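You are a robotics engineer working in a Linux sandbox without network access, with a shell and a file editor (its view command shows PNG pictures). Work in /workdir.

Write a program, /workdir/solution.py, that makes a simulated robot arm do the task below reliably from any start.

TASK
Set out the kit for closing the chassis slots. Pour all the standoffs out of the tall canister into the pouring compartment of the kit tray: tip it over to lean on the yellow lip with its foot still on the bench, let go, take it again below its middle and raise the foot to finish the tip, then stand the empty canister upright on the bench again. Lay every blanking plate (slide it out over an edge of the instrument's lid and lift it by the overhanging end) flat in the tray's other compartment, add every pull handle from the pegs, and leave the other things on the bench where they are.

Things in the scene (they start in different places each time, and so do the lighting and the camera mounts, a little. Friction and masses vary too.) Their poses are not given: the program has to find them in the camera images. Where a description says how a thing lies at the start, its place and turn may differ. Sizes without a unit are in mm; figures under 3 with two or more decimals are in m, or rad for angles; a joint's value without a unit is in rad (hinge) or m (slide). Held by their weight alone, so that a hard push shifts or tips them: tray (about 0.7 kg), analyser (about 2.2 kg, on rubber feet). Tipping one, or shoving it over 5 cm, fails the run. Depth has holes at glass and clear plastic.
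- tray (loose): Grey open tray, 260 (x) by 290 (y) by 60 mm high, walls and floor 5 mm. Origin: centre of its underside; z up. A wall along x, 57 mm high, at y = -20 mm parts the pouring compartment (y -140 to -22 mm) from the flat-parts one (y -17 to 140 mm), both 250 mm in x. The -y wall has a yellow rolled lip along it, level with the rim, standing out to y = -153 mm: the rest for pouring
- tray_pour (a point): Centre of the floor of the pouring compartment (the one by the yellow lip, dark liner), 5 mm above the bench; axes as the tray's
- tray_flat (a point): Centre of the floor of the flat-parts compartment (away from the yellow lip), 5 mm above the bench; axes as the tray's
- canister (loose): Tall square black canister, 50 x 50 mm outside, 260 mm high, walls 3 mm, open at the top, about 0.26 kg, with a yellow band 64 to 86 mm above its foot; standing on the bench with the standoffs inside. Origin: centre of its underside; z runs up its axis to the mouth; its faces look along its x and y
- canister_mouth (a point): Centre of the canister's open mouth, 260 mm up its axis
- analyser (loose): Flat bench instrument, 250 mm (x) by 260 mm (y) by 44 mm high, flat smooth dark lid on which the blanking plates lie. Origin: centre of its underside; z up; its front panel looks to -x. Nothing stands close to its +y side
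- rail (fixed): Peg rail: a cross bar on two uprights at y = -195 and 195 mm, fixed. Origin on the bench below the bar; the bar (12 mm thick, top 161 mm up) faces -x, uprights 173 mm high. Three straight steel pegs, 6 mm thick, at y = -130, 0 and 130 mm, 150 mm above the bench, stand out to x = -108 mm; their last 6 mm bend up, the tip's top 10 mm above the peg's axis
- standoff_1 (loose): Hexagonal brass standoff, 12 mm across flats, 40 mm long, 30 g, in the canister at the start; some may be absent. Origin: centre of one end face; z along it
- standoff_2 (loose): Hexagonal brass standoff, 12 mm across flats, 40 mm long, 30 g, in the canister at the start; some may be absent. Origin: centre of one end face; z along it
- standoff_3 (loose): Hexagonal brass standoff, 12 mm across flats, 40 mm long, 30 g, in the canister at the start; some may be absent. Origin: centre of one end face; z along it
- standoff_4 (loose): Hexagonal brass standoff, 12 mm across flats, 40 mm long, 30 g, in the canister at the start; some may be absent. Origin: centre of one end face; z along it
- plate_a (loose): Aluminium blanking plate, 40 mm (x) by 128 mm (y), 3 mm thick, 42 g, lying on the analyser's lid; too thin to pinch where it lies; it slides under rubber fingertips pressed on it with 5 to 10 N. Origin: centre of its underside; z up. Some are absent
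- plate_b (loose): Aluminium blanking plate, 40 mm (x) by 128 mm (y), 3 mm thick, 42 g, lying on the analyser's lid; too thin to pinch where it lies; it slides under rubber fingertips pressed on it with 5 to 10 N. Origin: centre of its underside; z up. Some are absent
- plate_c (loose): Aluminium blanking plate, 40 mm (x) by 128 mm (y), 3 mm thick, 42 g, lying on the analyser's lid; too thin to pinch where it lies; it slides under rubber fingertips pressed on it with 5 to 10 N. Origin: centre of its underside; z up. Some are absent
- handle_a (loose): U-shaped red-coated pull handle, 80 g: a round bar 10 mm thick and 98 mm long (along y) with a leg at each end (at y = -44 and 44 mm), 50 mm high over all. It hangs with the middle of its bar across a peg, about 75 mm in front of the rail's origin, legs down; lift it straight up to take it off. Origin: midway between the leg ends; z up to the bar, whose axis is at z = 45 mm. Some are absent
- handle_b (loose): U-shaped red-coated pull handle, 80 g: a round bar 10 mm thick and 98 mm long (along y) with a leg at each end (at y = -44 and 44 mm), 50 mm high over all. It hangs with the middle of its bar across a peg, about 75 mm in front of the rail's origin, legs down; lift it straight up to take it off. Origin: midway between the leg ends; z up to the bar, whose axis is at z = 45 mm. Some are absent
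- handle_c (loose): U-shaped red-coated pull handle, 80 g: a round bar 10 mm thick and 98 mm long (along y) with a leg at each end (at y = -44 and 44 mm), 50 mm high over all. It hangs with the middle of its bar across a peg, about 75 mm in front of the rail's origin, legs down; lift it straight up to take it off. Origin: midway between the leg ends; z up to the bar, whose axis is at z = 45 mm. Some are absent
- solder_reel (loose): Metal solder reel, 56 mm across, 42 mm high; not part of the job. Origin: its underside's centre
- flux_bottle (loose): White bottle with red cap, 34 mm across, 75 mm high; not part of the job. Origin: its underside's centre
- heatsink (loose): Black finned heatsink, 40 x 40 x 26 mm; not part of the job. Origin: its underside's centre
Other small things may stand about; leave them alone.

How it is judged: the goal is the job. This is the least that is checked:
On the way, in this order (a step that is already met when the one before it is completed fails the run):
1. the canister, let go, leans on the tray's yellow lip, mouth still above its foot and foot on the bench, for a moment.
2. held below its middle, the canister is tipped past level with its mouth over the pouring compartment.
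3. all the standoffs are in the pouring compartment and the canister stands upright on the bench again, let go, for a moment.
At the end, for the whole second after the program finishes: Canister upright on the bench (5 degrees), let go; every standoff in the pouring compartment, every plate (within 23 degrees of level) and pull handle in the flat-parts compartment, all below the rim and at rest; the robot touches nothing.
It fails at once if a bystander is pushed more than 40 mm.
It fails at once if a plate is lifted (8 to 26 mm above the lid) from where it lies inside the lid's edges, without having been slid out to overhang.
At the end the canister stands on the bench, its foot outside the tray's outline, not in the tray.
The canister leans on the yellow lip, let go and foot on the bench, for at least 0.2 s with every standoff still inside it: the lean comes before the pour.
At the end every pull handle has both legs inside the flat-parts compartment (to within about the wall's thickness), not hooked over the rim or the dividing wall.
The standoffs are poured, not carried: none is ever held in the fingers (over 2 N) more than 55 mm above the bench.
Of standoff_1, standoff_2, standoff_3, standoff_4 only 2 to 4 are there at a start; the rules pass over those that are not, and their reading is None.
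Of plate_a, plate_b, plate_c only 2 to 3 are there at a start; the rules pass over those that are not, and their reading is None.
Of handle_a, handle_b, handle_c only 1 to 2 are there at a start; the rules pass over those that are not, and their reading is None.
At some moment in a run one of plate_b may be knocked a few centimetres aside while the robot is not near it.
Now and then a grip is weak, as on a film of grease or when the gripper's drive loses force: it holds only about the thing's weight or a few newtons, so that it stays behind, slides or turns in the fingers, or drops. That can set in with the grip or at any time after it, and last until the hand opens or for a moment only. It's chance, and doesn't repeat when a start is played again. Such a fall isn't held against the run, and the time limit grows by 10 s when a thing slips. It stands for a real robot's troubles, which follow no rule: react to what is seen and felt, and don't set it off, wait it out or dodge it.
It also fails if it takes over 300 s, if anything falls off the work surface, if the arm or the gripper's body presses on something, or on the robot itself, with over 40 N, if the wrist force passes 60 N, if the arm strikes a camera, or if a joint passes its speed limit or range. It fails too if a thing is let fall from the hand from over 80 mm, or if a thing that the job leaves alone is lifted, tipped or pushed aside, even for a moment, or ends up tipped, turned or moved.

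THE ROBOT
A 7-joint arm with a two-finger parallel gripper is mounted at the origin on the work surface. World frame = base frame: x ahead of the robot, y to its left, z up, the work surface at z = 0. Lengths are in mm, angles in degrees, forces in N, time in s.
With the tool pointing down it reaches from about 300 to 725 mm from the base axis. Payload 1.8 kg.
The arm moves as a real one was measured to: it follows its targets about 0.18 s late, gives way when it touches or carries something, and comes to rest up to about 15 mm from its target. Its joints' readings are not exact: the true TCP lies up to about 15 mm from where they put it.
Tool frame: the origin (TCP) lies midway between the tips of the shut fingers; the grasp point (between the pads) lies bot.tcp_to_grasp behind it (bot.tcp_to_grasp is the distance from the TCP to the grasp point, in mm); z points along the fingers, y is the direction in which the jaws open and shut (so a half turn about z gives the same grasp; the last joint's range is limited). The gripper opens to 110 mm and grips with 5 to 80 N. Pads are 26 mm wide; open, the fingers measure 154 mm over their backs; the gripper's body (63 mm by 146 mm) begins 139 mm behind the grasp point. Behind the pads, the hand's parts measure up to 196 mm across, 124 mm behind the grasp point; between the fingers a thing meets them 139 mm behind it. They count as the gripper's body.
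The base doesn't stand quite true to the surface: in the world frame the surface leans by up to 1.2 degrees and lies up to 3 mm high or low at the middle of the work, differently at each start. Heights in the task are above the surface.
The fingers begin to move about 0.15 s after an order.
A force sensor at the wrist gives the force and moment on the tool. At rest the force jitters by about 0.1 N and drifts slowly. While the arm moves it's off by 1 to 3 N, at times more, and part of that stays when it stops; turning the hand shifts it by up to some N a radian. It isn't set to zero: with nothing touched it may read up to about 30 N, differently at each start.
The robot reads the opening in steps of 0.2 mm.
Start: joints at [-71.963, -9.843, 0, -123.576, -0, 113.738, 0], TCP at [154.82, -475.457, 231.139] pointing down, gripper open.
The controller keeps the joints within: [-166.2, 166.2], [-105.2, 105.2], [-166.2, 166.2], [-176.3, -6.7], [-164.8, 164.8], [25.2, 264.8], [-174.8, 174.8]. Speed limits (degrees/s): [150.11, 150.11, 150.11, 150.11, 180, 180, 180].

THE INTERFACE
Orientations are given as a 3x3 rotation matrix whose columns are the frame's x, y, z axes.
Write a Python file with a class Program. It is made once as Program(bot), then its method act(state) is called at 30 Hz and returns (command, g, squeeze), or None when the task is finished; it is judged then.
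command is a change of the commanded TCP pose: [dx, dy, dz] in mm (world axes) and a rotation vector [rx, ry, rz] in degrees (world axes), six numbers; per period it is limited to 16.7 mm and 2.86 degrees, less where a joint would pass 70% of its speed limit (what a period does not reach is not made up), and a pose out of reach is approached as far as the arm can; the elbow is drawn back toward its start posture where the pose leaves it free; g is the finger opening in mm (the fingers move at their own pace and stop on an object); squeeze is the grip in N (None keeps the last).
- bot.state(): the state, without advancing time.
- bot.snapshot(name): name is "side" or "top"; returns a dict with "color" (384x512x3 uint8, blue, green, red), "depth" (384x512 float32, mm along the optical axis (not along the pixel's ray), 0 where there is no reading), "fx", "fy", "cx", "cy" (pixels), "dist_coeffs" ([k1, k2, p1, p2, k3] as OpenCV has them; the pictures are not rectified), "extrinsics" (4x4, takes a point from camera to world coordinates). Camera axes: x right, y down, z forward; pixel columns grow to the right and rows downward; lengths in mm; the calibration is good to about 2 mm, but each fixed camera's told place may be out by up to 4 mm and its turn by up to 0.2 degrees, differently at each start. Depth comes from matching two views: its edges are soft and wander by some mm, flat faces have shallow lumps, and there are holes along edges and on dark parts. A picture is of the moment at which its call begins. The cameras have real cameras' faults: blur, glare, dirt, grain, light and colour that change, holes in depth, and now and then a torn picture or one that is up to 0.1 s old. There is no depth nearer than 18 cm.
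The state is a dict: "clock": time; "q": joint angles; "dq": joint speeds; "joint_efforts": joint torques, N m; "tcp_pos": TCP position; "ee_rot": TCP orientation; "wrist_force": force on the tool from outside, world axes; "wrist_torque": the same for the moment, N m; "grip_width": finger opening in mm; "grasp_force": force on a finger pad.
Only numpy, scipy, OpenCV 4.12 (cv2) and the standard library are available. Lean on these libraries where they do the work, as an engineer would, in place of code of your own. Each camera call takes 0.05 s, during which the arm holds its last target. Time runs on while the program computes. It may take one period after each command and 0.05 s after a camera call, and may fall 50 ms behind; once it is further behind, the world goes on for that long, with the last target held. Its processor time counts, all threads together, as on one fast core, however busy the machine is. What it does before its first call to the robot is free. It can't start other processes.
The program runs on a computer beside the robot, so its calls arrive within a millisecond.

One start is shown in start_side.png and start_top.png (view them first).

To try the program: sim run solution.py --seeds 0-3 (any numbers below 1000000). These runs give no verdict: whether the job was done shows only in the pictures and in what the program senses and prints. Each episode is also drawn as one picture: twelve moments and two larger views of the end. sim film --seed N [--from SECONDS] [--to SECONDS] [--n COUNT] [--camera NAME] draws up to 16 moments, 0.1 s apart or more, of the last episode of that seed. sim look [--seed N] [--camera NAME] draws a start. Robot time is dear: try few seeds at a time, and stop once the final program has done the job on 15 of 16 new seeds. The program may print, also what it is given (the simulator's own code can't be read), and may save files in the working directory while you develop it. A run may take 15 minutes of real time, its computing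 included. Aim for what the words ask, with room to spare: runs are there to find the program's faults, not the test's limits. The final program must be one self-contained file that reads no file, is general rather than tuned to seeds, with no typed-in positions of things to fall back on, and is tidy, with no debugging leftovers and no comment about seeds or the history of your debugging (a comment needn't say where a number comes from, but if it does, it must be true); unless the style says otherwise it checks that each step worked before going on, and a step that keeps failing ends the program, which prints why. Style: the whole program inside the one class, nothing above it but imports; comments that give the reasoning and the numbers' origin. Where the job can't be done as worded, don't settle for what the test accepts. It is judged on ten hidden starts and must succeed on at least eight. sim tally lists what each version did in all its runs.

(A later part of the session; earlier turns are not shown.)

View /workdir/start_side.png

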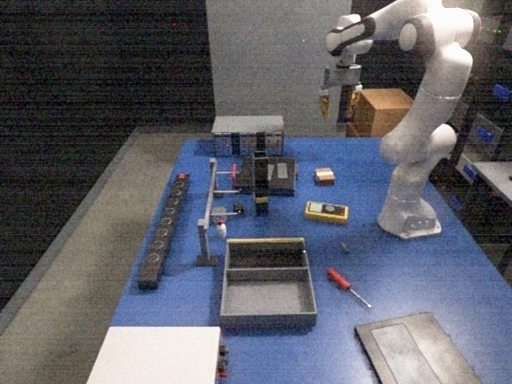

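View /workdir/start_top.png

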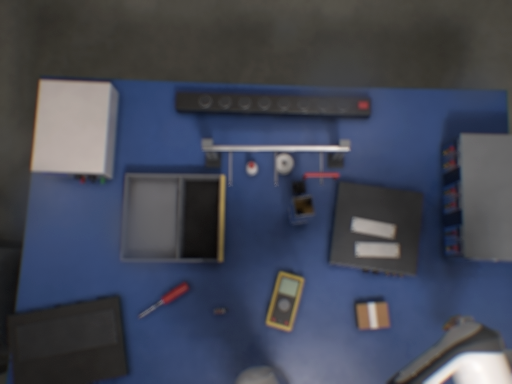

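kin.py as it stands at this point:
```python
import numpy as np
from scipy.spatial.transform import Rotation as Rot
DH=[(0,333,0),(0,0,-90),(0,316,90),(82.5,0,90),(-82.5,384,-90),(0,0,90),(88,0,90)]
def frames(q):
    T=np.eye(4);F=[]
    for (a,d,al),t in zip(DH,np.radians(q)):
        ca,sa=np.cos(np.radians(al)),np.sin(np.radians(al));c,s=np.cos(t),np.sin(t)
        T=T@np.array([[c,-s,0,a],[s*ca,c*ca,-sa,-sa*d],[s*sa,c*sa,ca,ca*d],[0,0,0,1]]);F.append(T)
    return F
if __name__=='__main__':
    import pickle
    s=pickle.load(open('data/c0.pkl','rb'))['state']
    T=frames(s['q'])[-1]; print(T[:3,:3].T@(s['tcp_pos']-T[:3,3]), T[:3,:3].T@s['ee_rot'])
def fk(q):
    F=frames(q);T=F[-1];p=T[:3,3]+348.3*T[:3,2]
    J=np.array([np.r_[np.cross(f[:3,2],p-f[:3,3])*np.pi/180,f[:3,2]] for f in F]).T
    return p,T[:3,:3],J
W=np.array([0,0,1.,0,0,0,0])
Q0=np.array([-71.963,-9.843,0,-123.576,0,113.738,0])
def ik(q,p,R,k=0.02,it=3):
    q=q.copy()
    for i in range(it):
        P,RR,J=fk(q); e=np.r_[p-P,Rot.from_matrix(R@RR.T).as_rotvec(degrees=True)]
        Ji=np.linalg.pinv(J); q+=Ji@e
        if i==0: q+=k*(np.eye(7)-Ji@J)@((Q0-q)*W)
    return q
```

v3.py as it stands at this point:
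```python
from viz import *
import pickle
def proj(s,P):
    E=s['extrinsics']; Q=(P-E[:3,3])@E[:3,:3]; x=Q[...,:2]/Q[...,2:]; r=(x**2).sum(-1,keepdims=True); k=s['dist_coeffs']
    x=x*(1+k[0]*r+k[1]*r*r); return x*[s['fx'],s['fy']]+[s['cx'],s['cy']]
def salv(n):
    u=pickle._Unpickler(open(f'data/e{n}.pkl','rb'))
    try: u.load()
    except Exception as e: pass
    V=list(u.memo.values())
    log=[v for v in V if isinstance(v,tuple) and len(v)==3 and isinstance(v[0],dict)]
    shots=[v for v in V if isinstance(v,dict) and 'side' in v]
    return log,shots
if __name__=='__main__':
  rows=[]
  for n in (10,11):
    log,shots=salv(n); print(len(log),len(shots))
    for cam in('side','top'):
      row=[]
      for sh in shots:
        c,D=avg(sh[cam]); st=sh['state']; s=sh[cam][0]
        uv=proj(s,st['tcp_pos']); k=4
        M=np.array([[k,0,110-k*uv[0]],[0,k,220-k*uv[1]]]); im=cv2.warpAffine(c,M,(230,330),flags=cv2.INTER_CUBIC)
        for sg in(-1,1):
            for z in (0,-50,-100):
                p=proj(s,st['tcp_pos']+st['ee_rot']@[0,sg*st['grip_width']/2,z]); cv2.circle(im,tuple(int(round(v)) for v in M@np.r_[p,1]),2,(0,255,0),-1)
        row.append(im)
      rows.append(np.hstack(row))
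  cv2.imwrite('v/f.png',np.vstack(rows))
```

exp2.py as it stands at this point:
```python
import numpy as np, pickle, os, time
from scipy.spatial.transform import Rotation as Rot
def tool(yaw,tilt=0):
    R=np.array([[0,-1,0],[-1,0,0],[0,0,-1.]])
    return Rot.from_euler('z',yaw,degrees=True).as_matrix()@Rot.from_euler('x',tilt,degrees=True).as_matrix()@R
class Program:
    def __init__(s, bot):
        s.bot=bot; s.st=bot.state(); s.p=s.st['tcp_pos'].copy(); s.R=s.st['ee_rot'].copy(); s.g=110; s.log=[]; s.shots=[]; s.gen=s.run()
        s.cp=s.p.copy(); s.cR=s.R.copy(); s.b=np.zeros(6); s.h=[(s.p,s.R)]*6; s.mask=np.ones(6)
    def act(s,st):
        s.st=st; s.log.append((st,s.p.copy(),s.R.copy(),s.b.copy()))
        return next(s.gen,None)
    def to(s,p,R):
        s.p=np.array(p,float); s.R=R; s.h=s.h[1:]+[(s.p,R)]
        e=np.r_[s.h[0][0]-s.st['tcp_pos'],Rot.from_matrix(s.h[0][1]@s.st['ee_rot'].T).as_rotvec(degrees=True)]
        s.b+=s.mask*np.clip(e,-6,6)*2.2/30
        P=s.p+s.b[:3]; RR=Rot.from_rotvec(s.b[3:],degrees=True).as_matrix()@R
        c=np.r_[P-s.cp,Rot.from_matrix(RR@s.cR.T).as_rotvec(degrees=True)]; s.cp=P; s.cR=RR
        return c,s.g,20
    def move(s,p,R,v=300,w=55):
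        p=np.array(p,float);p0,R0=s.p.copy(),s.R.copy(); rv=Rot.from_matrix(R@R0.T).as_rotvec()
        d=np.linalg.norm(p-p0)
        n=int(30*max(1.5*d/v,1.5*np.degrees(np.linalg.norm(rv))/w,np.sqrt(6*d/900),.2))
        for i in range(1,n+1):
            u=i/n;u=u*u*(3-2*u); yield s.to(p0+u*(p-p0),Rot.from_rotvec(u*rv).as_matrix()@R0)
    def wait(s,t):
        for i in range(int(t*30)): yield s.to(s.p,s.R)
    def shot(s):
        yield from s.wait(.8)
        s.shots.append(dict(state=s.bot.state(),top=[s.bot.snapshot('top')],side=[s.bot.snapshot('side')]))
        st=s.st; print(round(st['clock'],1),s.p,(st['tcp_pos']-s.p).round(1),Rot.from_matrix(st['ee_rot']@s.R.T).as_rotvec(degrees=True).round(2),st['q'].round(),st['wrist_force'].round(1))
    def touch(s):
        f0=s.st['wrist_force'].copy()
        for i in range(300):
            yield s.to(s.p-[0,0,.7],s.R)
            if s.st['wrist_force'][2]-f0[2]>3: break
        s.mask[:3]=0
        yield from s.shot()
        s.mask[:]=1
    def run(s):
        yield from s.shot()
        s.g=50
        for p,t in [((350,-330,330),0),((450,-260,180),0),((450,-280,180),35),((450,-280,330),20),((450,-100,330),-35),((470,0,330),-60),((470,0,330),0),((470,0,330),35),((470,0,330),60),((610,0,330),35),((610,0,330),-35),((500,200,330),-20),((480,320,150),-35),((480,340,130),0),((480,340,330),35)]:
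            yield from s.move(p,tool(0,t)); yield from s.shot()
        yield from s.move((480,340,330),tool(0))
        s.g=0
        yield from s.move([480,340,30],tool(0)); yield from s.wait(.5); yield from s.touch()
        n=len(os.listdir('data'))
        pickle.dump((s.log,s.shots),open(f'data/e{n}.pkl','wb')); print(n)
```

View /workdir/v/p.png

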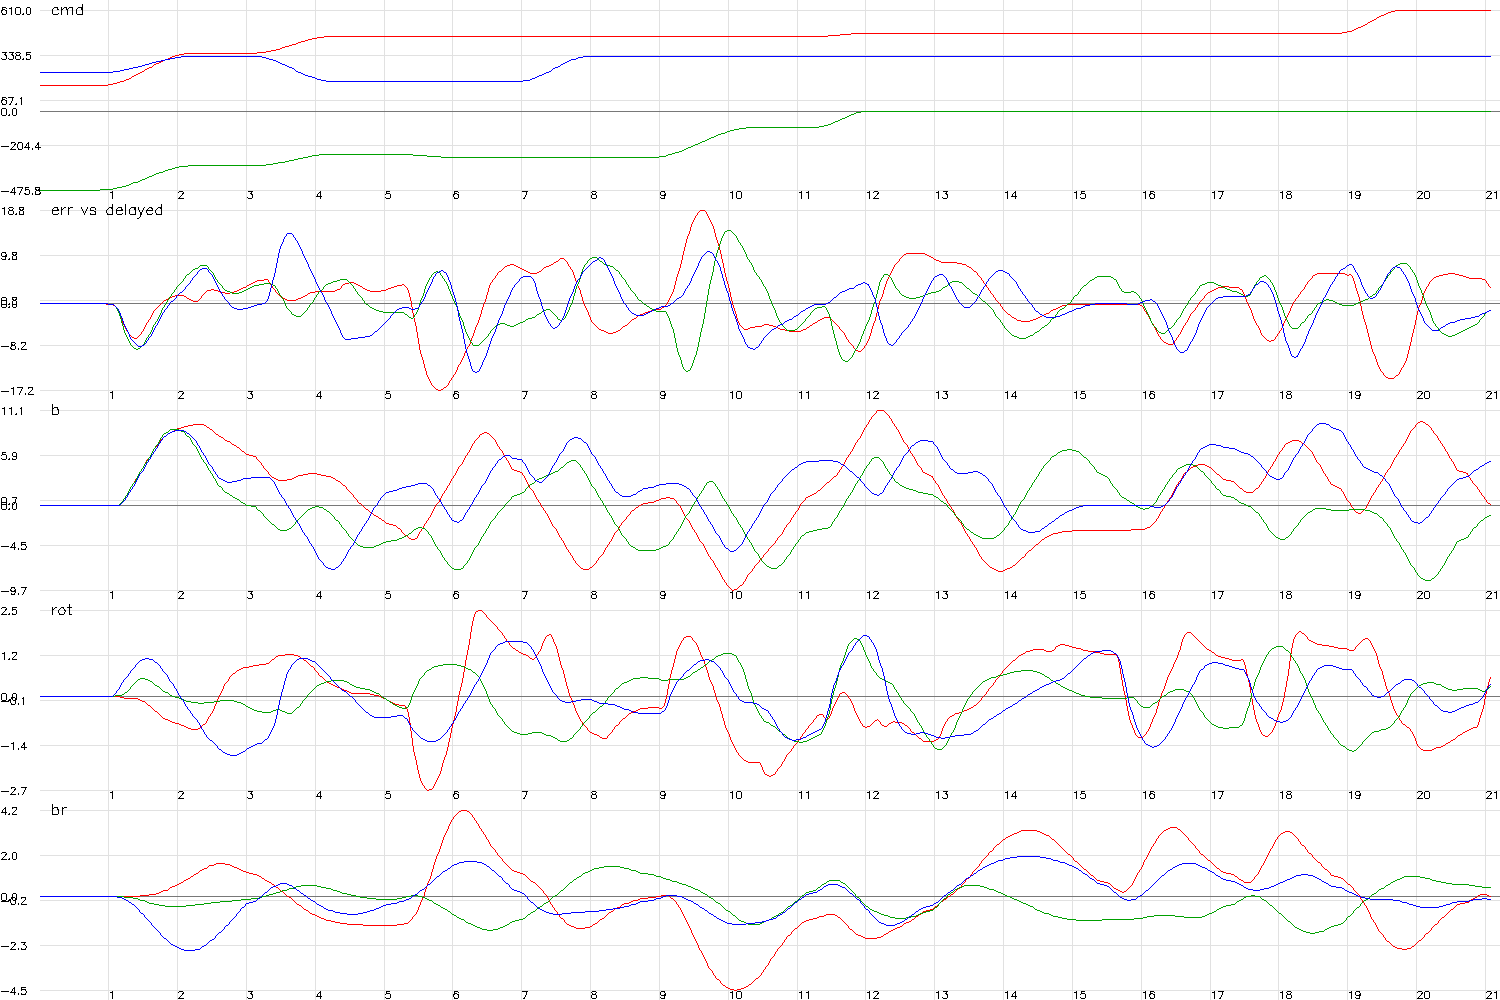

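```bash
cd /workdir; cat > fing.py <<'E'
from v3 import *; from kin import *
PROF=[(0,1.5),(-15,9),(-35,18),(-60,27),(-85,33),(-112,34)]
def hull(w,sg,hx=(6,13)):
    P=[]
    for z,t in PROF:
        h=np.interp(-z,[0,30],hx)
        for x in(-h,h):
            P+= [(x,sg*w/2,z),(x,sg*(w/2+t),z)]
    return np.array(P)
def orange(c):
    b,g,r=c.astype(np.float32).transpose(2,0,1)
    return np.clip(np.minimum(r-b,3.5*(r-g))/(r+g+b+40)*5,0,1)
def match(s,c,st,dbg=False):
    uv=[proj(s,st['tcp_pos']+hull(st['grip_width'],sg)@st['ee_rot'].T) for sg in(-1,1)]
    lo=np.floor(np.vstack(uv).min(0)).astype(int)-5; hi=np.ceil(np.vstack(uv).max(0)).astype(int)+5
    if (lo<10).any() or (hi>[500,372]).any(): return None
    k=4; T=np.zeros(((hi-lo)*k)[::-1],np.uint8)
    for u in uv: cv2.fillConvexPoly(T,cv2.convexHull(np.round(((u-lo+.5)*k-.5)*8).astype(np.int32)),255,cv2.LINE_8,3)
    T=cv2.GaussianBlur(T.astype(np.float32),(0,0),4); m=9
    c=c[lo[1]-m:hi[1]+m,lo[0]-m:hi[0]+m]
    O=cv2.resize(orange(c),None,fx=k,fy=k,interpolation=cv2.INTER_CUBIC)
    r=cv2.matchTemplate(O,T,cv2.TM_CCOEFF_NORMED); _,v,_,loc=cv2.minMaxLoc(r); d=np.array(loc)/k-m
    if dbg:
        im=cv2.resize(c,None,fx=k,fy=k,interpolation=cv2.INTER_CUBIC)
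        for u in uv: cv2.polylines(im,[cv2.convexHull(((u+d-lo+m+.5)*k).astype(np.int32))],True,(0,255,0))
        im=cv2.resize(im,(200,200)); cv2.putText(im,f'{v:.2f}',(0,15),0,.5,(0,0,255)); return d,v,im
    return d,v
if __name__=='__main__':
    out={};ims=[]
    for n in(12,13,14,10,11):
        log,shots=salv(n) if n<12 else pickle.load(open(f'data/e{n}.pkl','rb'))
        out[n]=[]
        for i,sh in enumerate(shots):
            for cam in('top','side'):
                r=match(sh[cam][0],sh[cam][0]['color'],sh['state'],True)
                if r is None: continue
                if n==14: ims.append(r[2])
                s={k:v for k,v in sh[cam][0].items() if k not in('color','depth')}
                out[n].append((i,cam,s,sh['state'],r[0],r[1]))
    for i in range(17):
        for cam in('top','side'):
            print(i,cam,[f'{o[4]} {o[5]:.2f}' for n in(12,13,14) for o in out[n] if o[:2]==(i,cam)])
    pickle.dump(out,open('data/fing.pk','wb'))
    while len(ims)%8: ims.append(ims[0]*0)
    cv2.imwrite('v/f.png',np.vstack([np.hstack(ims[i:i+8]) for i in range(0,len(ims),8)]))
E
python3 fing.py
```

View /workdir/v/f.png

```text
0 top []
0 side ['[-2.75  0.5 ] 0.63', '[-2.5   1.75] 0.67', '[-2.   0.5] 0.52']
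1 top ['[-3.75  3.  ] 0.21', '[-7.5 -6.5] 0.12', '[-7.  9.] 0.12']
1 side ['[-1.5   0.75] 0.93', '[-1.75  2.25] 0.95', '[-1.25  1.75] 0.93']
2 top ['[-7. -2.] 0.40', '[-7.75 -0.75] 0.37', '[-9.   2.5] 0.28']
2 side ['[-1.25  1.5 ] 0.85', '[-1.75  2.5 ] 0.85', '[-0.75  1.  ] 0.86']
3 top ['[-5.75 -2.  ] 0.87', '[-6.25 -2.25] 0.87', '[-7.25 -1.25] 0.86']
3 side ['[-1.75 -1.  ] 0.88', '[-2.25  0.  ] 0.90', '[-1.25 -0.75] 0.87']
4 top ['[-8. -2.] 0.70', '[-9.   -2.25] 0.66', '[-8.25 -1.  ] 0.73']
4 side ['[-1.5  -1.25] 0.87', '[-2.  1.] 0.90', '[-1.5 -1. ] 0.84']
5 top ['[-0.5  2. ] 0.79', '[-1.  2.] 0.70', '[-1.25  2.5 ] 0.74']
5 side ['[0.  6.5] 0.83', '[0.25 8.75] 0.57', '[-1.  7.] 0.63']
6 top ['[0.25 3.25] 0.89', '[-1.25  3.25] 0.82', '[-0.75  3.75] 0.90']
6 side ['[-9.   -4.25] 0.21', '[-7.5 -9. ] 0.17', '[-1.  -0.5] 0.37']
7 top ['[-4.   3.5] 0.36', '[-7.5 -4.5] 0.03', '[9. 9.] 0.26']
7 side ['[0.25 2.25] 0.87', '[0.25 3.25] 0.88', '[0.75 2.  ] 0.91']
8 top ['[-8.    0.25] 0.81', '[-6.5   0.25] 0.80', '[-5.25  0.5 ] 0.85']
8 side ['[-0.5 -1. ] 0.88', '[-1.25  0.  ] 0.90', '[ 0.   -1.25] 0.90']
9 top ['[-4.25 -1.  ] 0.86', '[-5.25 -1.5 ] 0.91', '[-4.25  0.  ] 0.92']
9 side ['[-1.   -1.25] 0.87', '[-1.25 -1.  ] 0.91', '[-0.75 -1.5 ] 0.92']
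10 top ['[-8.    1.75] 0.80', '[-6.75  0.75] 0.82', '[-6.   0.5] 0.77']
10 side ['[-1.25 -1.  ] 0.89', '[-1.5  -0.75] 0.89', '[-0.5  -1.25] 0.87']
11 top ['[-1.    3.75] 0.79', '[-2.5  3.5] 0.73', '[-3.   3.5] 0.84']
11 side ['[1.   6.25] 0.77', '[2.25 7.75] 0.61', '[2.25 5.  ] 0.64']
12 top ['[0.25 4.5 ] 0.73', '[1.5  4.75] 0.61', '[2. 5.] 0.82']
12 side ['[3.25 6.5 ] 0.90', '[2.75 5.5 ] 0.90', '[2.25 6.25] 0.85']
13 top ['[2.25 4.  ] 0.90', '[0.5 3.5] 0.85', '[1.75 4.25] 0.92']
13 side ['[4.25 9.  ] 0.47', '[ 2.5 -9. ] 0.04', '[-9. -9.] 0.26']
14 top ['[7.25 2.  ] 0.31', '[2.5 2. ] 0.27', '[8.5 6.5] 0.23']
14 side ['[2.5 6.5] 0.89', '[2.5  5.75] 0.81', '[1.75 5.5 ] 0.75']
15 top ['[-8.5  3. ] 0.64', '[-9.    2.75] 0.64', '[-7.5  3. ] 0.84']
15 side ['[ 2.5  -0.75] 0.73', '[2.5 0. ] 0.75', '[ 1.25 -2.  ] 0.80']
16 top ['[ 1.75 -9.  ] 0.36', '[ 5.25 -0.5 ] 0.18', '[ 6.  -0.5] 0.51']
16 side ['[2.75 5.75] 0.83', '[1.25 4.25] 0.88', '[3.  4.5] 0.85']
```

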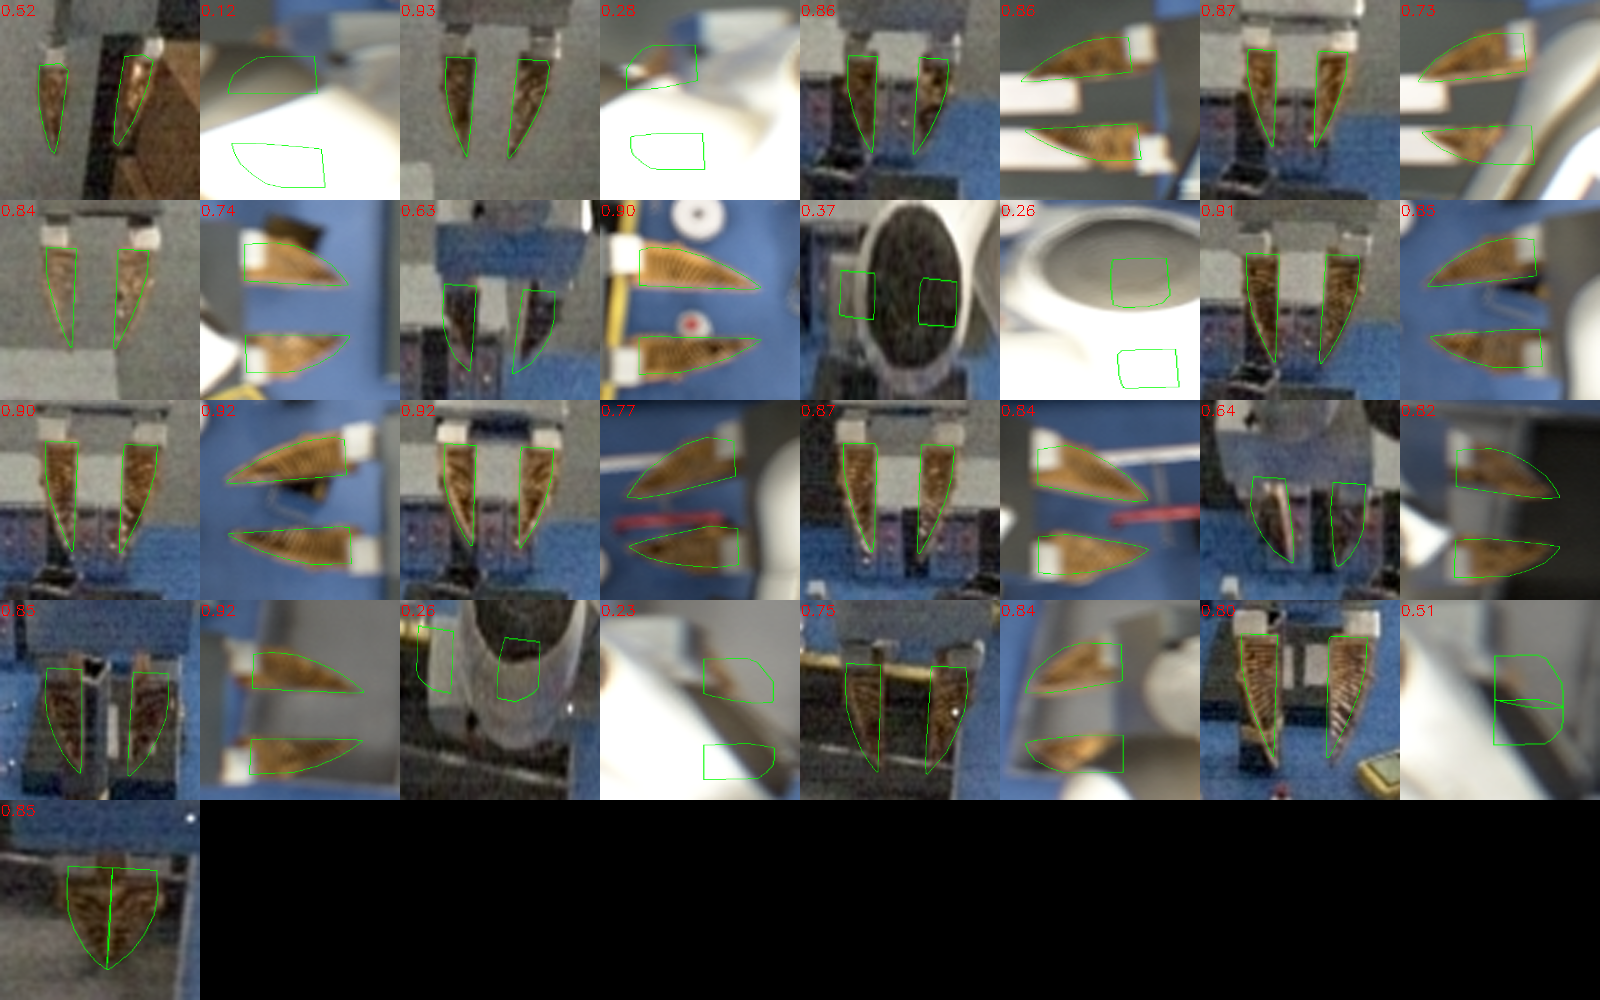

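```bash
cd /workdir; cat > fing2.py <<'E'
from v3 import *; from kin import *; from fing import orange
from scipy.optimize import minimize
#  t0 t20 t45 t70 t95, base z, hx tip, hx base, block z, block y0, block hx
X0=np.array([1.5,11,22,30,34,112,6,13,108,8,16.])
def shapes(x,w,sg):
    P=[]
    for z,t in zip([0,20,45,70,95,x[5]],list(x[:5])+[x[4]]):
        h=np.interp(z,[0,95],x[6:8])
        P+=[(a,sg*(w/2+b),-z) for a in(-h,h) for b in(0,t)]
    B=[(a,sg*(w/2+b),-z) for a in(-x[10],x[10]) for b in(x[9],43) for z in(x[8],139)]
    return np.array(P),np.array(B)
def match(x,s,c,st,dbg=False):
    S=[[proj(s,st['tcp_pos']+H@st['ee_rot'].T) for H in shapes(x,st['grip_width'],sg)] for sg in(-1,1)]
    U=np.vstack([proj(s,st['tcp_pos']+shapes(X0,st['grip_width'],sg)[0]@st['ee_rot'].T) for sg in(-1,1)])
    lo=np.floor(U.min(0)).astype(int)-5; hi=np.ceil(U.max(0)).astype(int)+5
    if (lo<12).any() or (hi>[500,372]).any(): return None
    k=4; T=np.zeros(((hi-lo)*k)[::-1],np.uint8)
    for j in(0,1):
      for u in S: cv2.fillConvexPoly(T,cv2.convexHull(np.round(((u[j]-lo+.5)*k-.5)*8).astype(np.int32)),255*(1-j),cv2.LINE_AA,3)
    T=cv2.GaussianBlur(T.astype(np.float32),(0,0),4); m=11
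    c=c[lo[1]-m:hi[1]+m,lo[0]-m:hi[0]+m]
    O=cv2.resize(orange(c),None,fx=k,fy=k,interpolation=cv2.INTER_CUBIC)
    r=cv2.matchTemplate(O,T,cv2.TM_CCOEFF_NORMED); _,v,_,loc=cv2.minMaxLoc(r); d=np.array(loc)/k-m
    return d,v
D=[]
for n in(12,13,14,10,11):
    log,shots=salv(n) if n<12 else pickle.load(open(f'data/e{n}.pkl','rb'))
    for i,sh in enumerate(shots):
        for cam in('top','side'):
            r=match(X0,sh[cam][0],sh[cam][0]['color'],sh['state'])
            if r and r[1]>.75: D.append((n,i,cam,sh[cam][0],sh['state']))
print(len(D))
f=lambda x:-np.mean([match(x,d[3],d[3]['color'],d[4])[1] for d in D[::2]])+1e-5*((x-X0)**2).sum()
print(f(X0)); x=X0.copy(); best=f(x)
for step in (4,4,2,2,1):
    for j in range(len(x)):
        for sg in(1,-1):
            y=x.copy(); y[j]+=sg*step; v=f(y)
            if v<best and y[j]>=0: best,x=v,y; break
print(x,best)
pickle.dump([(n,i,cam,{k:v for k,v in s.items() if k not in('color','depth')},st,*match(x,s,s['color'],st)) for n,i,cam,s,st in D],open('data/fing.pk','wb'))
E
time python3 fing2.py
cat > fit.py <<'E'
from v3 import *; from kin import *
from scipy.optimize import least_squares
D=[d for d in pickle.load(open('data/fing.pk','rb')) if d[6]>.8]; N=sorted({d[0] for d in D}); print(len(D))
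def res(x,per,prior=True):
    r=[]
    for n,i,cam,s,st,d,v in D:
        k=N.index(n); y=x[10+13*k:23+13*k]
        p,R,_=fk(st['q']+x[:7]+per*y[6:]); P=p+R@([0,0,-55]+x[7:10])+(y[:3] if cam=='top' else y[3:6])
        P0=st['tcp_pos']-55*st['ee_rot'][:,2]
        r+=list((proj(s,P)-proj(s,P0)-d)*np.linalg.norm(P0-s['extrinsics'][:3,3])/s['fx'])
    return np.r_[r,x[:7]/2,x[7:10]/5,(x[10:].reshape(-1,13)/np.r_[[3]*6,[.3]*7]).ravel()] if prior else np.array(r)
np.set_printoptions(precision=2,suppress=True,linewidth=150)
for per in(0,1):
    x=least_squares(res,np.zeros(10+13*len(N)),args=(per,),loss='soft_l1',f_scale=2).x
    r=res(x,per,False); print('rms',r.std(),'dq',x[:7],'tool',x[7:10]); print(x[10:].reshape(-1,13))
    if per==0:
        for d,e in zip(D,r.reshape(-1,2)):
            if d[0] in(12,13): print(d[:3],e,end='; ')
        print()
        for d in D:
            if d[0]==12 and d[2]=='side': p,R,_=fk(d[4]['q']+x[:7]); print(d[4]['tcp_pos'].round(),p+R@x[7:10]-d[4]['tcp_pos'])
E
python3 fit.py
```

```text
78
-0.8502166790839953
[  5.5  17.   23.   37.   38.  111.    4.    4.  112.   12.   12. ] -0.9052539241795663
75
rms 1.6156005480987725 dq [-0.42  0.41  0.92  0.33  1.17 -1.11  0.01] tool [-7.87 -1.47 -5.55]
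[[-1.48 -4.4   0.01  0.39 -1.91  1.43  0.    0.    0.    0.    0.    0.    0.  ]
 [-2.07  0.59  1.53 -0.5  -2.1   3.61 -0.    0.   -0.    0.    0.   -0.    0.  ]
 [-0.42 -6.75 -2.23  1.53  5.14  7.38  0.    0.   -0.    0.    0.    0.   -0.  ]
 [ 0.26 -4.13 -2.18  2.45 -5.22  0.39  0.   -0.    0.   -0.   -0.   -0.   -0.  ]
 [-1.81 -5.   -1.52  0.4  -3.33  4.01  0.    0.    0.    0.    0.    0.    0.  ]]
(12, 1, 'side') [0.06 1.2 ]; (12, 2, 'side') [1.73 2.75]; (12, 3, 'top') [ 0.46 -0.56]; (12, 3, 'side') [0.73 0.31]; (12, 4, 'side') [0.35 0.95]; (12, 5, 'top') [-2.38  0.3 ]; (12, 5, 'side') [ 0.84 -1.55]; (12, 6, 'top') [1.63 0.55]; (12, 7, 'side') [0.2  0.19]; (12, 8, 'side') [0.03 0.14]; (12, 9, 'top') [ 0.7  -0.91]; (12, 9, 'side') [-0.44  1.18]; (12, 10, 'top') [0.68 0.01]; (12, 10, 'side') [-0.21  0.34]; (12, 11, 'top') [-0.46  1.2 ]; (12, 11, 'side') [-0.7  -2.36]; (12, 12, 'top') [-5.24 -1.24]; (12, 12, 'side') [-2.54 -2.38]; (12, 13, 'top') [0.32 0.53]; (12, 14, 'side') [-0.41 -1.34]; (13, 1, 'side') [-1.24 -1.07]; (13, 2, 'side') [1.47 2.84]; (13, 3, 'top') [ 0.9  -0.41]; (13, 3, 'side') [ 2.61 -1.45]; (13, 4, 'side') [ 0.91 -5.28]; (13, 5, 'top') [-1.93 -0.22]; (13, 6, 'top') [ 2.83 -0.08]; (13, 7, 'side') [-1.07  0.28]; (13, 8, 'top') [-0.59 -0.81]; (13, 8, 'side') [ 1.24 -0.44]; (13, 9, 'top') [ 2.07 -0.3 ]; (13, 9, 'side') [-0.88  1.23]; (13, 10, 'top') [-1.43 -0.42]; (13, 10, 'side') [1.03 1.41]; (13, 11, 'top') [-0.47  1.26]; (13, 12, 'side') [-2.79  0.48]; (13, 13, 'top') [-0.75  1.3 ]; (13, 14, 'side') [-1.76 -1.01]; (13, 16, 'side') [0.41 1.3 ]; 
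[ 353. -327.  329.] [ 5.84 18.95  3.37]
[ 453. -262.  177.] [ 2.13 18.93  3.  ]
[ 458. -285.  183.] [ 6.03 14.7  13.31]
[ 448. -280.  328.] [ 4.81 17.95  8.9 ]
[ 445. -103.  329.] [-3.46 16.85 -5.55]
[470.   5. 330.] [-3.7  18.21  3.85]
[473.   3. 331.] [-0.05 14.7  12.25]
[476.   1. 334.] [ 2.23  8.02 16.29]
[616.  -6. 327.] [-0.85 16.12 11.97]
[612.  -6. 334.] [-5.72 17.52 -6.53]
[499. 199. 329.] [-8.36 16.12 -1.21]
[471. 338. 127.] [-8.77 13.18  2.67]
rms 1.5654890902380816 dq [-0.36  0.42  0.83  0.35  1.2  -1.06  0.  ] tool [-7.95 -1.07 -5.44]
[[-1.76 -3.42 -0.03  0.28 -1.34  2.05 -0.04  0.12 -0.16 -0.03  0.21 -0.   -0.  ]
 [-3.09  0.63  0.98 -1.9  -3.24  2.4   0.06  0.07 -0.05  0.11 -0.02  0.19 -0.01]
 [-0.47 -7.74 -4.73  1.09  4.17  5.78  0.   -0.02  0.13  0.2  -0.01 -0.11 -0.  ]
 [ 1.29 -4.61 -1.21  3.78 -4.22  1.08  0.06 -0.2   0.03 -0.21 -0.1  -0.05  0.01]
 [-1.37 -4.38 -0.61  1.02 -2.82  4.89 -0.1   0.04  0.06 -0.06 -0.04 -0.04 -0.  ]]

real	0m20.826s
user	0m21.104s
sys	0m0.252s
```

```bash
cd /workdir; sed 's|x\[7:10\]/5|x[7:10]/[.01,.01,5]|' fit.py > fit2.py; python3 fit2.py | grep -v "^(12"
```

```text
75
rms 2.097844952159973 dq [-1.93  0.99  2.23  1.21  1.66 -2.03 -0.  ] tool [-0.   -0.   -6.42]
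[[-1.32  0.91 -0.15  0.95  3.27 -0.52  0.   -0.   -0.   -0.   -0.    0.    0.  ]
 [-1.05  5.3   1.12 -0.06  2.27  1.23  0.    0.   -0.    0.    0.   -0.    0.  ]
 [ 0.91 -0.47 -1.82  2.56 13.18  7.5  -0.   -0.    0.    0.   -0.   -0.    0.  ]
 [ 1.32  2.28 -1.5   3.22  0.92 -0.61 -0.    0.   -0.   -0.    0.    0.    0.  ]
 [-0.66  1.18 -0.34  1.18  1.77  3.47  0.    0.    0.    0.    0.    0.    0.  ]]
[ 353. -327.  329.] [ 4.87 12.26  4.55]
[ 453. -262.  177.] [ 1.16 11.55  4.11]
[ 458. -285.  183.] [ 6.23  8.28 13.32]
[ 448. -280.  328.] [ 3.52 11.38  9.12]
[ 445. -103.  329.] [-6.22 11.14 -0.85]
[470.   5. 330.] [-5.39 11.02  5.81]
[473.   3. 331.] [-0.33  8.88 11.22]
[476.   1. 334.] [ 2.52  3.23 14.37]
[616.  -6. 327.] [-2.41  9.55 11.55]
[612.  -6. 334.] [-9.43 10.16 -3.4 ]
[499. 199. 329.] [-11.32   8.76   2.05]
[471. 338. 127.] [-10.32   6.05   3.12]
rms 2.049668914779629 dq [-1.91  1.03  2.17  1.25  1.69 -2.05  0.  ] tool [-0.   -0.   -6.38]
[[-2.17  1.33 -0.23  0.8   4.37  0.48 -0.05  0.14 -0.18  0.05  0.41 -0.15 -0.  ]
 [-1.99  5.68  0.65 -1.21  1.38  0.57  0.07  0.15 -0.05  0.14 -0.1   0.06 -0.  ]
 [ 0.53 -1.16 -3.95  1.77 12.26  5.92 -0.07 -0.08  0.18  0.08  0.02  0.04 -0.  ]
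 [ 1.75  1.75 -0.98  3.88  1.38 -0.2   0.07 -0.19  0.04 -0.21 -0.11  0.06  0.  ]
 [-0.5   1.92  0.39  1.73  2.17  3.83 -0.06 -0.    0.05 -0.04 -0.11 -0.06 -0.  ]]
```

```bash
cd /workdir; python3 - <<'E'
s=open('exp2.py').read()
s=s.replace("s.b+=s.mask*np.clip(e,-6,6)*2.2/30\n        P=s.p+s.b[:3];","""e[3:]=0; e*=s.mask; v=np.linalg.norm(s.h[-1][0]-s.h[0][0])*6+5*6*np.linalg.norm(Rot.from_matrix(s.h[-1][1]@s.h[0][1].T).as_rotvec(degrees=True))
        s.b+= np.clip(e,-6,6)*2.5/30 if v<100 else -s.b*.1
        P=s.p+s.b[:3]+.5*np.clip(e[:3],-15,15);""")
a=s.index("        for p,t in [((350"); b=s.index("        n=len(os")
s=s[:a]+"""        for p,y,t in [((350,-330,330),90,0),((450,-280,330),90,0),((470,0,340),90,0),((500,0,340),90,45),((470,0,340),180,0),((470,0,340),180,55),((470,0,340),180,-55),((470,-280,200),180,-45),((470,-280,340),180,0),((480,330,340),180,45),((480,330,200),180,0),((480,330,200),90,0),((480,330,200),0,0),((480,300,200),0,-50),((480,100,340),0,-55),((550,0,340),0,55),((450,-250,340),0,45),((450,-250,180),0,45)]:
            yield from s.move(p,tool(y+(1e-3 if y==0 else -1e-3),t)); yield from s.shot()
"""+s[b:]
open('exp3.py','w').write(s)
E
time sim run exp3.py --seeds 10-13 > o.txt; head -24 o.txt; grep -E "^seed|^    [0-9]+$" o.txt
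```

```text
seed 10: ran (50.7 s)
  peaks (forces smoothed over 0.04 s; joint_speed as a share of its limit): {'wrist_N': 5.82, 'joint_speed': 0.55}
  printed:
    0.8 [ 154.94661559 -475.84051348  232.10387949] [ 0. -0.  0.] [-0. -0. -0.] [ -72.  -10.    0. -124.    0.  114.    0.] [ 6.1 32.  18.7]
    3.6 [ 350. -330.  330.] [ 0.   0.3 -0.2] [-1.31  0.12 -1.34] [ -50.  -15.    6. -115.    1.  100.  -43.] [ 6.6 31.  18.6]
    5.4 [ 450. -280.  330.] [0.9 0.2 0.1] [-0.56 -0.36  0.88] [ -41.   -6.    9. -105.    1.  100.  -33.] [ 6.6 31.  18.5]
    7.7 [470.   0. 340.] [ 1.4  2.  -0. ] [ 0.2  -0.01  0.88] [ -17.  -17.   15. -114.    4.   98.   -4.] [ 6.6 31.  18.6]
    9.8 [500.   0. 340.] [ 2.1  1.3 -3.7] [ 0.03 -9.48  0.45] [ -3.  43.   8. -35.  -4.  42.   2.] [ 6.5 30.8 18.1]
    13.3 [470.   0. 340.] [-4.1 -0.5 -1.2] [ 7.1   1.02 -1.22] [  -4.  -16.   -1. -114.    7.   97.  -95.] [ 7.5 31.3 18.6]
    15.7 [470.   0. 340.] [-5.1 -0.2 -1.9] [9.95 0.6  0.41] [   9.   -5.   19. -113.  -37.   85.  -59.] [ 7.4 30.9 19.2]
    19.6 [470.   0. 340.] [-5.5  0.1 -0.9] [ 6.95  0.7  -0.04] [ -18.    4.  -18. -111.   49.   74. -130.] [ 7.4 32.  18.5]
    22.1 [ 470. -280.  200.] [-4.1  1.1  0.9] [ 8.23 -0.68  0.43] [ -51.   41.   -1.  -69.   33.   67. -142.] [ 7.5 31.8 18.4]
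    24.2 [ 470. -280.  340.] [-5.3  2.4 -2.4] [ 9.59 -0.15  0.9 ] [ -41.    2.    6.  -93.    8.   90. -127.] [ 7.8 31.4 18.6]
    28.1 [480. 330. 340.] [-3.3 -0.4  1.4] [ 8.05 -0.84 -0.96] [ 47.  44.  10. -36. -35.  52. -48.] [ 7.5 30.7 18.9]
    30.2 [480. 330. 200.] [-3.2 -1.3  7.9] [ 4.92 -0.87 -0.67] [  29.    1.    4. -115.    4.  120.  -59.] [ 7.7 31.3 18.6]
    33.5 [480. 330. 200.] [-3.  -1.1  1. ] [ 0.98 -4.92  0.65] [  33.    1.    3. -117.   -2.  122.   36.] [ 6.5 31.  18.6]
    36.9 [480. 330. 200.] [-1.8 -0.1  0.7] [-5.29 -0.65  1.04] [  37.    8.   -0. -107.   -5.  112.  128.] [ 6.1 32.  18.8]
    39.1 [480. 300. 200.] [-2.1 -1.8  4. ] [-5.25 -0.81 -0.5 ] [ 58.  51. -10. -54. -29.  63. 136.] [ 5.8 31.2 18.6]
    41.3 [480. 100. 340.] [-4.4 -0.8  0.1] [-4.64 -0.65 -1.5 ] [ 58.  17. -18. -94. -40.  70. 130.] [ 6.1 31.  18.8]
    45.2 [550.   0. 340.] [-3.3  1.4  1.7] [-6.21  0.52 -0.78] [ -6.  10. -22. -97.  46.  80.  59.] [ 6.1 32.2 19.4]
    47.4 [ 450. -250.  340.] [-2.2  0.5  1.1] [-5.41 -0.55 -1.01] [-40.  18. -10. -78.  31.  67.  45.] [ 5.9 32.3 19.2]
    49.3 [ 450. -250.  180.] [-2.   1.1  2. ] [-5.3  0.3 -1. ] [-47.  22.  -0. -96.  26.  87.  38.] [ 5.9 32.1 19.2]
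    19
seed 11: ran (50.7 s)
seed 10: ran (50.7 s)
    19
seed 11: ran (50.7 s)
    20
seed 12: ran (50.72 s, 0.05 s of it while the program computed)
    17
seed 13: ran (50.76 s, 0.06 s of it while the program computed)
    18
seed 10 drawn, picture: /workdir/pics/film_19_10.png
seed 11 drawn, picture: /workdir/pics/film_19_11.png
seed 12 drawn, picture: /workdir/pics/film_19_12.png
seed 13 drawn, picture: /workdir/pics/film_19_13.png

real	1m43.050s
user	0m0.058s
sys	0m0.012s
```

```bash
cd /workdir; sed -i 's/for n in(12,13,14,10,11)/for n in(12,13,14,10,11,17,18,19,20)/' fing2.py; sed -i 's/^X0=.*/X0=np.array([4,15,23,34,37,111,5,10,111,11,13.])/' fing2.py; python3 fing2.py; python3 fit.py | grep -v "^(12";  python3 fit2.py | grep "^rms"; cat > v5.py <<'E'
from v3 import *
log,shots=pickle.load(open('data/e19.pkl','rb'))
row=[]
for i in (3,5,11,12,13):
    sh=shots[i]; s=sh['side'][0]; st=sh['state']; uv=proj(s,st['tcp_pos']); k=5
    M=np.array([[k,0,170-k*uv[0]],[0,k,330-k*uv[1]]]); im=cv2.warpAffine(s['color'],M,(340,420),flags=cv2.INTER_CUBIC)
    for sg in(-1,1):
        for z in (0,-50,-100):
            p=proj(s,st['tcp_pos']+st['ee_rot']@[0,sg*st['grip_width']/2,z]); cv2.circle(im,tuple(int(round(v)) for v in M@np.r_[p,1]),2,(0,255,0),-1)
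    row.append(im)
cv2.imwrite('v/f.png',np.hstack(row))
E
python3 v5.py
```

View /workdir/v/f.png

```text
163
-0.8910857177362209
[  5.  17.  23.  38.  38. 110.   9.   6. 111.  11.  14.] -0.8994131264463285
153
rms 2.1289602367502254 dq [-0.93  0.21  1.22 -0.04  1.68 -0.68  0.  ] tool [-0.24 -0.19 -8.94]
[[-1.13  0.33 -0.11  1.25  4.08  0.62 -0.   -0.   -0.    0.    0.    0.   -0.  ]
 [-0.93  4.85  1.3   0.55  3.81  2.98 -0.   -0.   -0.    0.    0.   -0.    0.  ]
 [ 0.68 -0.88 -2.95  2.02  9.18  6.9  -0.    0.   -0.   -0.    0.   -0.   -0.  ]
 [ 1.35  1.54 -4.05  2.93  1.52  0.89 -0.   -0.    0.    0.   -0.    0.   -0.  ]
 [-0.69  0.81 -2.11  1.    2.95  4.89 -0.   -0.   -0.    0.    0.    0.   -0.  ]
 [ 0.47  3.23 -5.    2.74 -0.73  3.22  0.    0.   -0.   -0.   -0.    0.    0.  ]
 [ 4.31  5.61 -0.98 -1.01  2.03  2.85  0.   -0.    0.   -0.   -0.    0.    0.  ]
 [-1.58  3.97 -1.33  2.89  6.57  3.61  0.    0.    0.   -0.   -0.   -0.    0.  ]
 [-4.13  2.24 -3.23  5.91  2.69  7.26  0.    0.    0.    0.    0.    0.    0.  ]]
[ 353. -327.  329.] [ 5.42 11.37  5.45]
[ 453. -262.  177.] [ 0.86 11.25  5.6 ]
[ 458. -285.  183.] [ 6.73  5.98 11.89]
[ 448. -280.  328.] [5.06 9.65 9.39]
[ 445. -103.  329.] [-5.49 13.   -1.34]
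[470.   5. 330.] [-4.22 11.5   6.22]
[473.   3. 331.] [ 0.61  6.56 10.75]
[476.   1. 334.] [ 3.6   0.56 11.76]
[616.  -6. 327.] [-0.35  7.37 11.56]
[612.  -6. 334.] [-7.51 13.92 -1.86]
[499. 199. 329.] [-10.    11.16   3.  ]
[471. 338. 127.] [-9.67  5.41  5.67]
[480. 337.  53.] [-9.71  4.73  5.58]
rms 2.0177482918499012 dq [-0.92  0.29  1.19  0.01  1.72 -0.69  0.  ] tool [-0.27 -0.15 -8.89]
[[-2.06  0.37 -0.19  0.91  4.4   0.35 -0.01  0.04 -0.14  0.14  0.35 -0.22 -0.  ]
 [-2.04  4.55  0.72 -0.98  1.76  0.79  0.13  0.06 -0.02  0.26 -0.17 -0.04 -0.  ]
 [ 0.56 -1.59 -4.56  1.72  7.93  5.13 -0.11 -0.08  0.23  0.16 -0.06 -0.16 -0.  ]
 [ 1.64  1.22 -3.73  3.49  1.47  0.38  0.01 -0.14  0.1  -0.01 -0.18 -0.13 -0.  ]
 [-0.64  1.15 -1.44  1.3   2.85  4.8  -0.11  0.05  0.13  0.11 -0.13 -0.21 -0.  ]
 [ 0.1   2.39 -5.51  1.16 -1.03  4.79  0.35  0.32 -0.19  0.04 -0.32  0.23  0.  ]
 [ 4.24  6.53 -0.28 -0.92  2.89  3.77 -0.13 -0.15 -0.04 -0.3   0.21  0.19  0.  ]
 [-1.81  4.09 -1.11  2.38  6.02  4.9   0.06  0.01 -0.12 -0.22  0.11  0.24  0.  ]
 [-4.4   2.55 -2.15  5.7   2.73  8.13 -0.16 -0.06  0.08 -0.2   0.25  0.09  0.  ]]
rms 2.1241167925711406 dq [-0.91  0.23  1.2  -0.01  1.7  -0.73  0.  ] tool [-0.   -0.   -8.99]
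rms 2.0149225413132257 dq [-0.91  0.31  1.17  0.05  1.74 -0.75 -0.  ] tool [-0.   -0.   -8.95]
```

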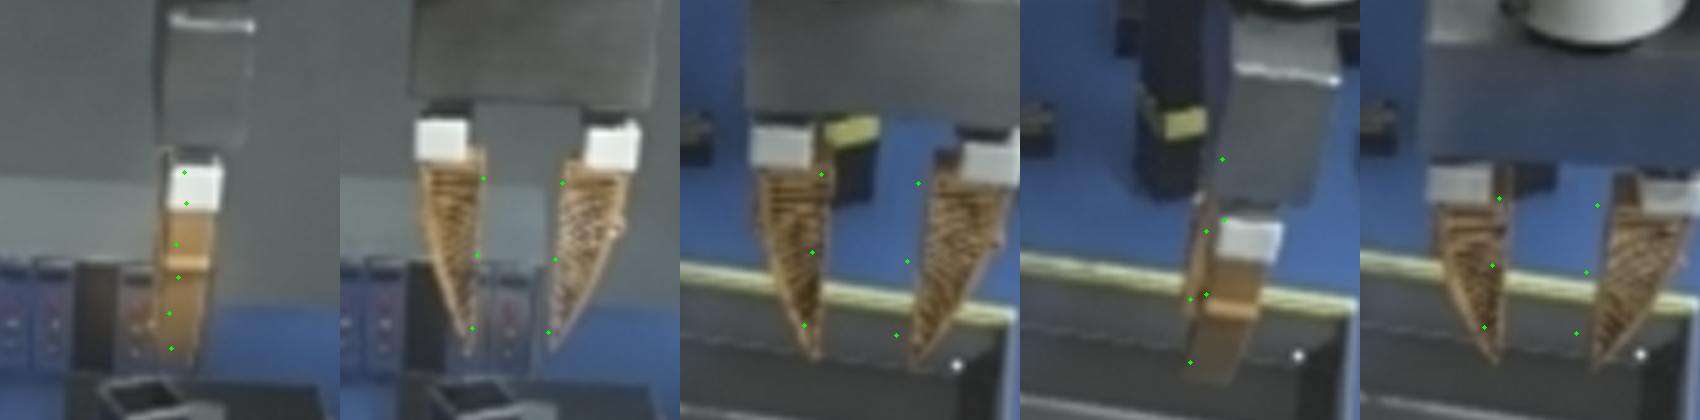

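```bash
cd /workdir; sed -i 's/^X0=.*/X0=np.array([1,11,21,30,34,116,13,13,118,11,14.])/; s/for j in range(len(x)):/for j in (0,1,2,3,4,5,8,9,10):/; s/for step in (4,4,2,2,1)/for step in (2,2,1)/' fing2.py; python3 fing2.py; python3 fit2.py | head -23
cat > scenes.py <<'E'
from v3 import *
S=[]
for n in range(10):
    d=load(n); S.append({k:d[k][:3] for k in('top','side')})
for n in (12,13,14,17,18,19,20):
    if n>14: S.append({k:pickle.load(open(f'data/e{n}.pkl','rb'))[1][0][k] for k in('top','side')})
pickle.dump(S,open('scenes.pk','wb'))
rows=[[],[],[]]
for sc in S[:12]:
    c,D=avg(sc['top']); s=sc['top'][0]; P=cloud(s,D)
    m=(D>0)&(P[...,2]>215)&(P[...,2]<290)&(abs(P[...,1])<200)&(abs(P[...,0]-520)<150); c0=np.median(P[m],0)
    Y,X=np.meshgrid(c0[1]-np.arange(-75,75.),c0[0]-np.arange(-75,75.))
    uv=proj(s,np.dstack([X,Y,X*0+260])).astype(np.float32)
    rows[0].append(cv2.remap(c,uv[...,0],uv[...,1],cv2.INTER_CUBIC))
    h=cv2.applyColorMap(np.clip(P[...,2]*.9,0,255).astype(np.uint8),cv2.COLORMAP_TURBO); h[D==0]=0
    rows[1].append(cv2.remap(h,uv[...,0],uv[...,1],cv2.INTER_NEAREST))
    c,D=avg(sc['side']); uv=proj(sc['side'][0],np.r_[c0[:2],130]); k=4
    rows[2].append(cv2.warpAffine(c,np.array([[k,0,75-k*uv[0]],[0,k,170-k*uv[1]]]),(150,340),flags=cv2.INTER_CUBIC))
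cv2.imwrite('v/f.png',np.vstack([np.hstack(r) for r in rows]))
E
python3 scenes.py
```

View /workdir/v/f.png

```text
157
-0.8882498031930078
[  0.  12.  24.  33.  38. 111.  13.  13. 118.  10.  16.] -0.8981426523891883
149
rms 1.964304528368098 dq [-0.89  0.19  1.19 -0.19  1.64 -0.55 -0.  ] tool [ 0.   -0.   -3.66]
[[-0.9   0.18 -0.09  1.54  3.61  0.47  0.   -0.   -0.    0.    0.    0.    0.  ]
 [-0.61  5.17  1.3   1.34  3.12  2.96  0.   -0.   -0.   -0.   -0.    0.    0.  ]
 [ 0.63 -0.53 -2.49  2.44  8.68  6.96 -0.    0.   -0.    0.    0.    0.   -0.  ]
 [ 1.21  1.47 -3.97  3.45  0.93  0.64  0.   -0.   -0.    0.    0.    0.    0.  ]
 [-0.2   1.33 -5.89  1.44  3.16  5.41 -0.    0.    0.    0.   -0.   -0.    0.  ]
 [ 0.46  3.22 -6.53  0.    0.    0.   -0.   -0.   -0.    0.    0.    0.   -0.  ]
 [ 4.3   5.65 -1.87 -0.7   0.81  3.2  -0.    0.    0.   -0.    0.    0.   -0.  ]
 [-1.47  3.97 -2.17  3.2   7.43  4.5  -0.    0.    0.   -0.    0.   -0.   -0.  ]
 [-4.28  2.41 -4.13  6.14  6.21  9.16  0.    0.    0.    0.    0.    0.    0.  ]]
(12, 1, 'side') [ 0.73 -0.92]; (12, 2, 'side') [2.93 1.24]; (12, 3, 'top') [-0.57 -0.53]; (12, 3, 'side') [0.04 1.85]; (12, 4, 'side') [-0.2   2.69]; (12, 5, 'top') [0.67 1.11]; (12, 5, 'side') [ 2.17 -0.67]; (12, 6, 'top') [-1.84  1.72]; (12, 7, 'side') [ 1.01 -1.54]; (12, 8, 'top') [ 0.06 -0.86]; (12, 8, 'side') [-0.82  1.43]; (12, 9, 'top') [ 1.82 -1.77]; (12, 9, 'side') [-1.76  7.31]; (12, 10, 'top') [-0.54 -1.01]; (12, 10, 'side') [-0.19  0.24]; (12, 11, 'top') [1.84 0.88]; (12, 11, 'side') [-0.09 -1.52]; (12, 12, 'top') [-0.67 -0.88]; (12, 12, 'side') [-2.33 -3.07]; (12, 13, 'top') [-0.36  1.71]; (12, 14, 'side') [-0.   -3.39]; (12, 16, 'side') [-0.45 -0.  ]; (13, 1, 'side') [-0.36 -2.03]; (13, 2, 'side') [2.66 0.75]; (13, 3, 'top') [ 0.88 -0.13]; (13, 3, 'side') [ 0.9  -0.59]; (13, 4, 'side') [ 0.42 -2.41]; (13, 6, 'top') [-1.15  0.78]; (13, 7, 'side') [-0.26 -1.07]; (13, 8, 'top') [-1.41 -1.09]; (13, 8, 'side') [0.43 1.16]; (13, 9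, 'top') [ 2.63 -0.86]; (13, 9, 'side') [-2.14  7.69]; (13, 10, 'top') [-1.4  -1.03]; (13, 10, 'side') [0.73 2.48]; (13, 11, 'top') [1.91 0.75]; (13, 12, 'side') [-2.01  0.51]; (13, 13, 'top') [-0.36  2.01]; (13, 14, 'side') [-1.39 -1.76]; (13, 16, 'side') [1.15 0.17]; 
[ 353. -327.  329.] [ 5.02 11.2  -0.64]
[ 453. -262.  177.] [ 0.23 11.16 -0.42]
[ 458. -285.  183.] [6.28 9.09 6.69]
[ 448. -280.  328.] [ 4.72 11.19  3.54]
[ 445. -103.  329.] [-5.84  9.54 -6.24]
[470.   5. 330.] [-4.55 11.27  0.11]
[473.   3. 331.] [0.23 9.39 5.43]
[476.   1. 334.] [3.2  5.1  8.11]
[616.  -6. 327.] [-0.6  10.02  6.18]
[612.  -6. 334.] [-7.65 10.66 -6.66]
[499. 199. 329.] [-10.24   9.08  -2.6 ]
numpy/_core/fromnumeric.py:3860: RuntimeWarning: Mean of empty slice.
  return _methods._mean(a, axis=axis, dtype=dtype,
numpy/_core/_methods.py:136: RuntimeWarning: invalid value encountered in divide
  ret = um.true_divide(
```

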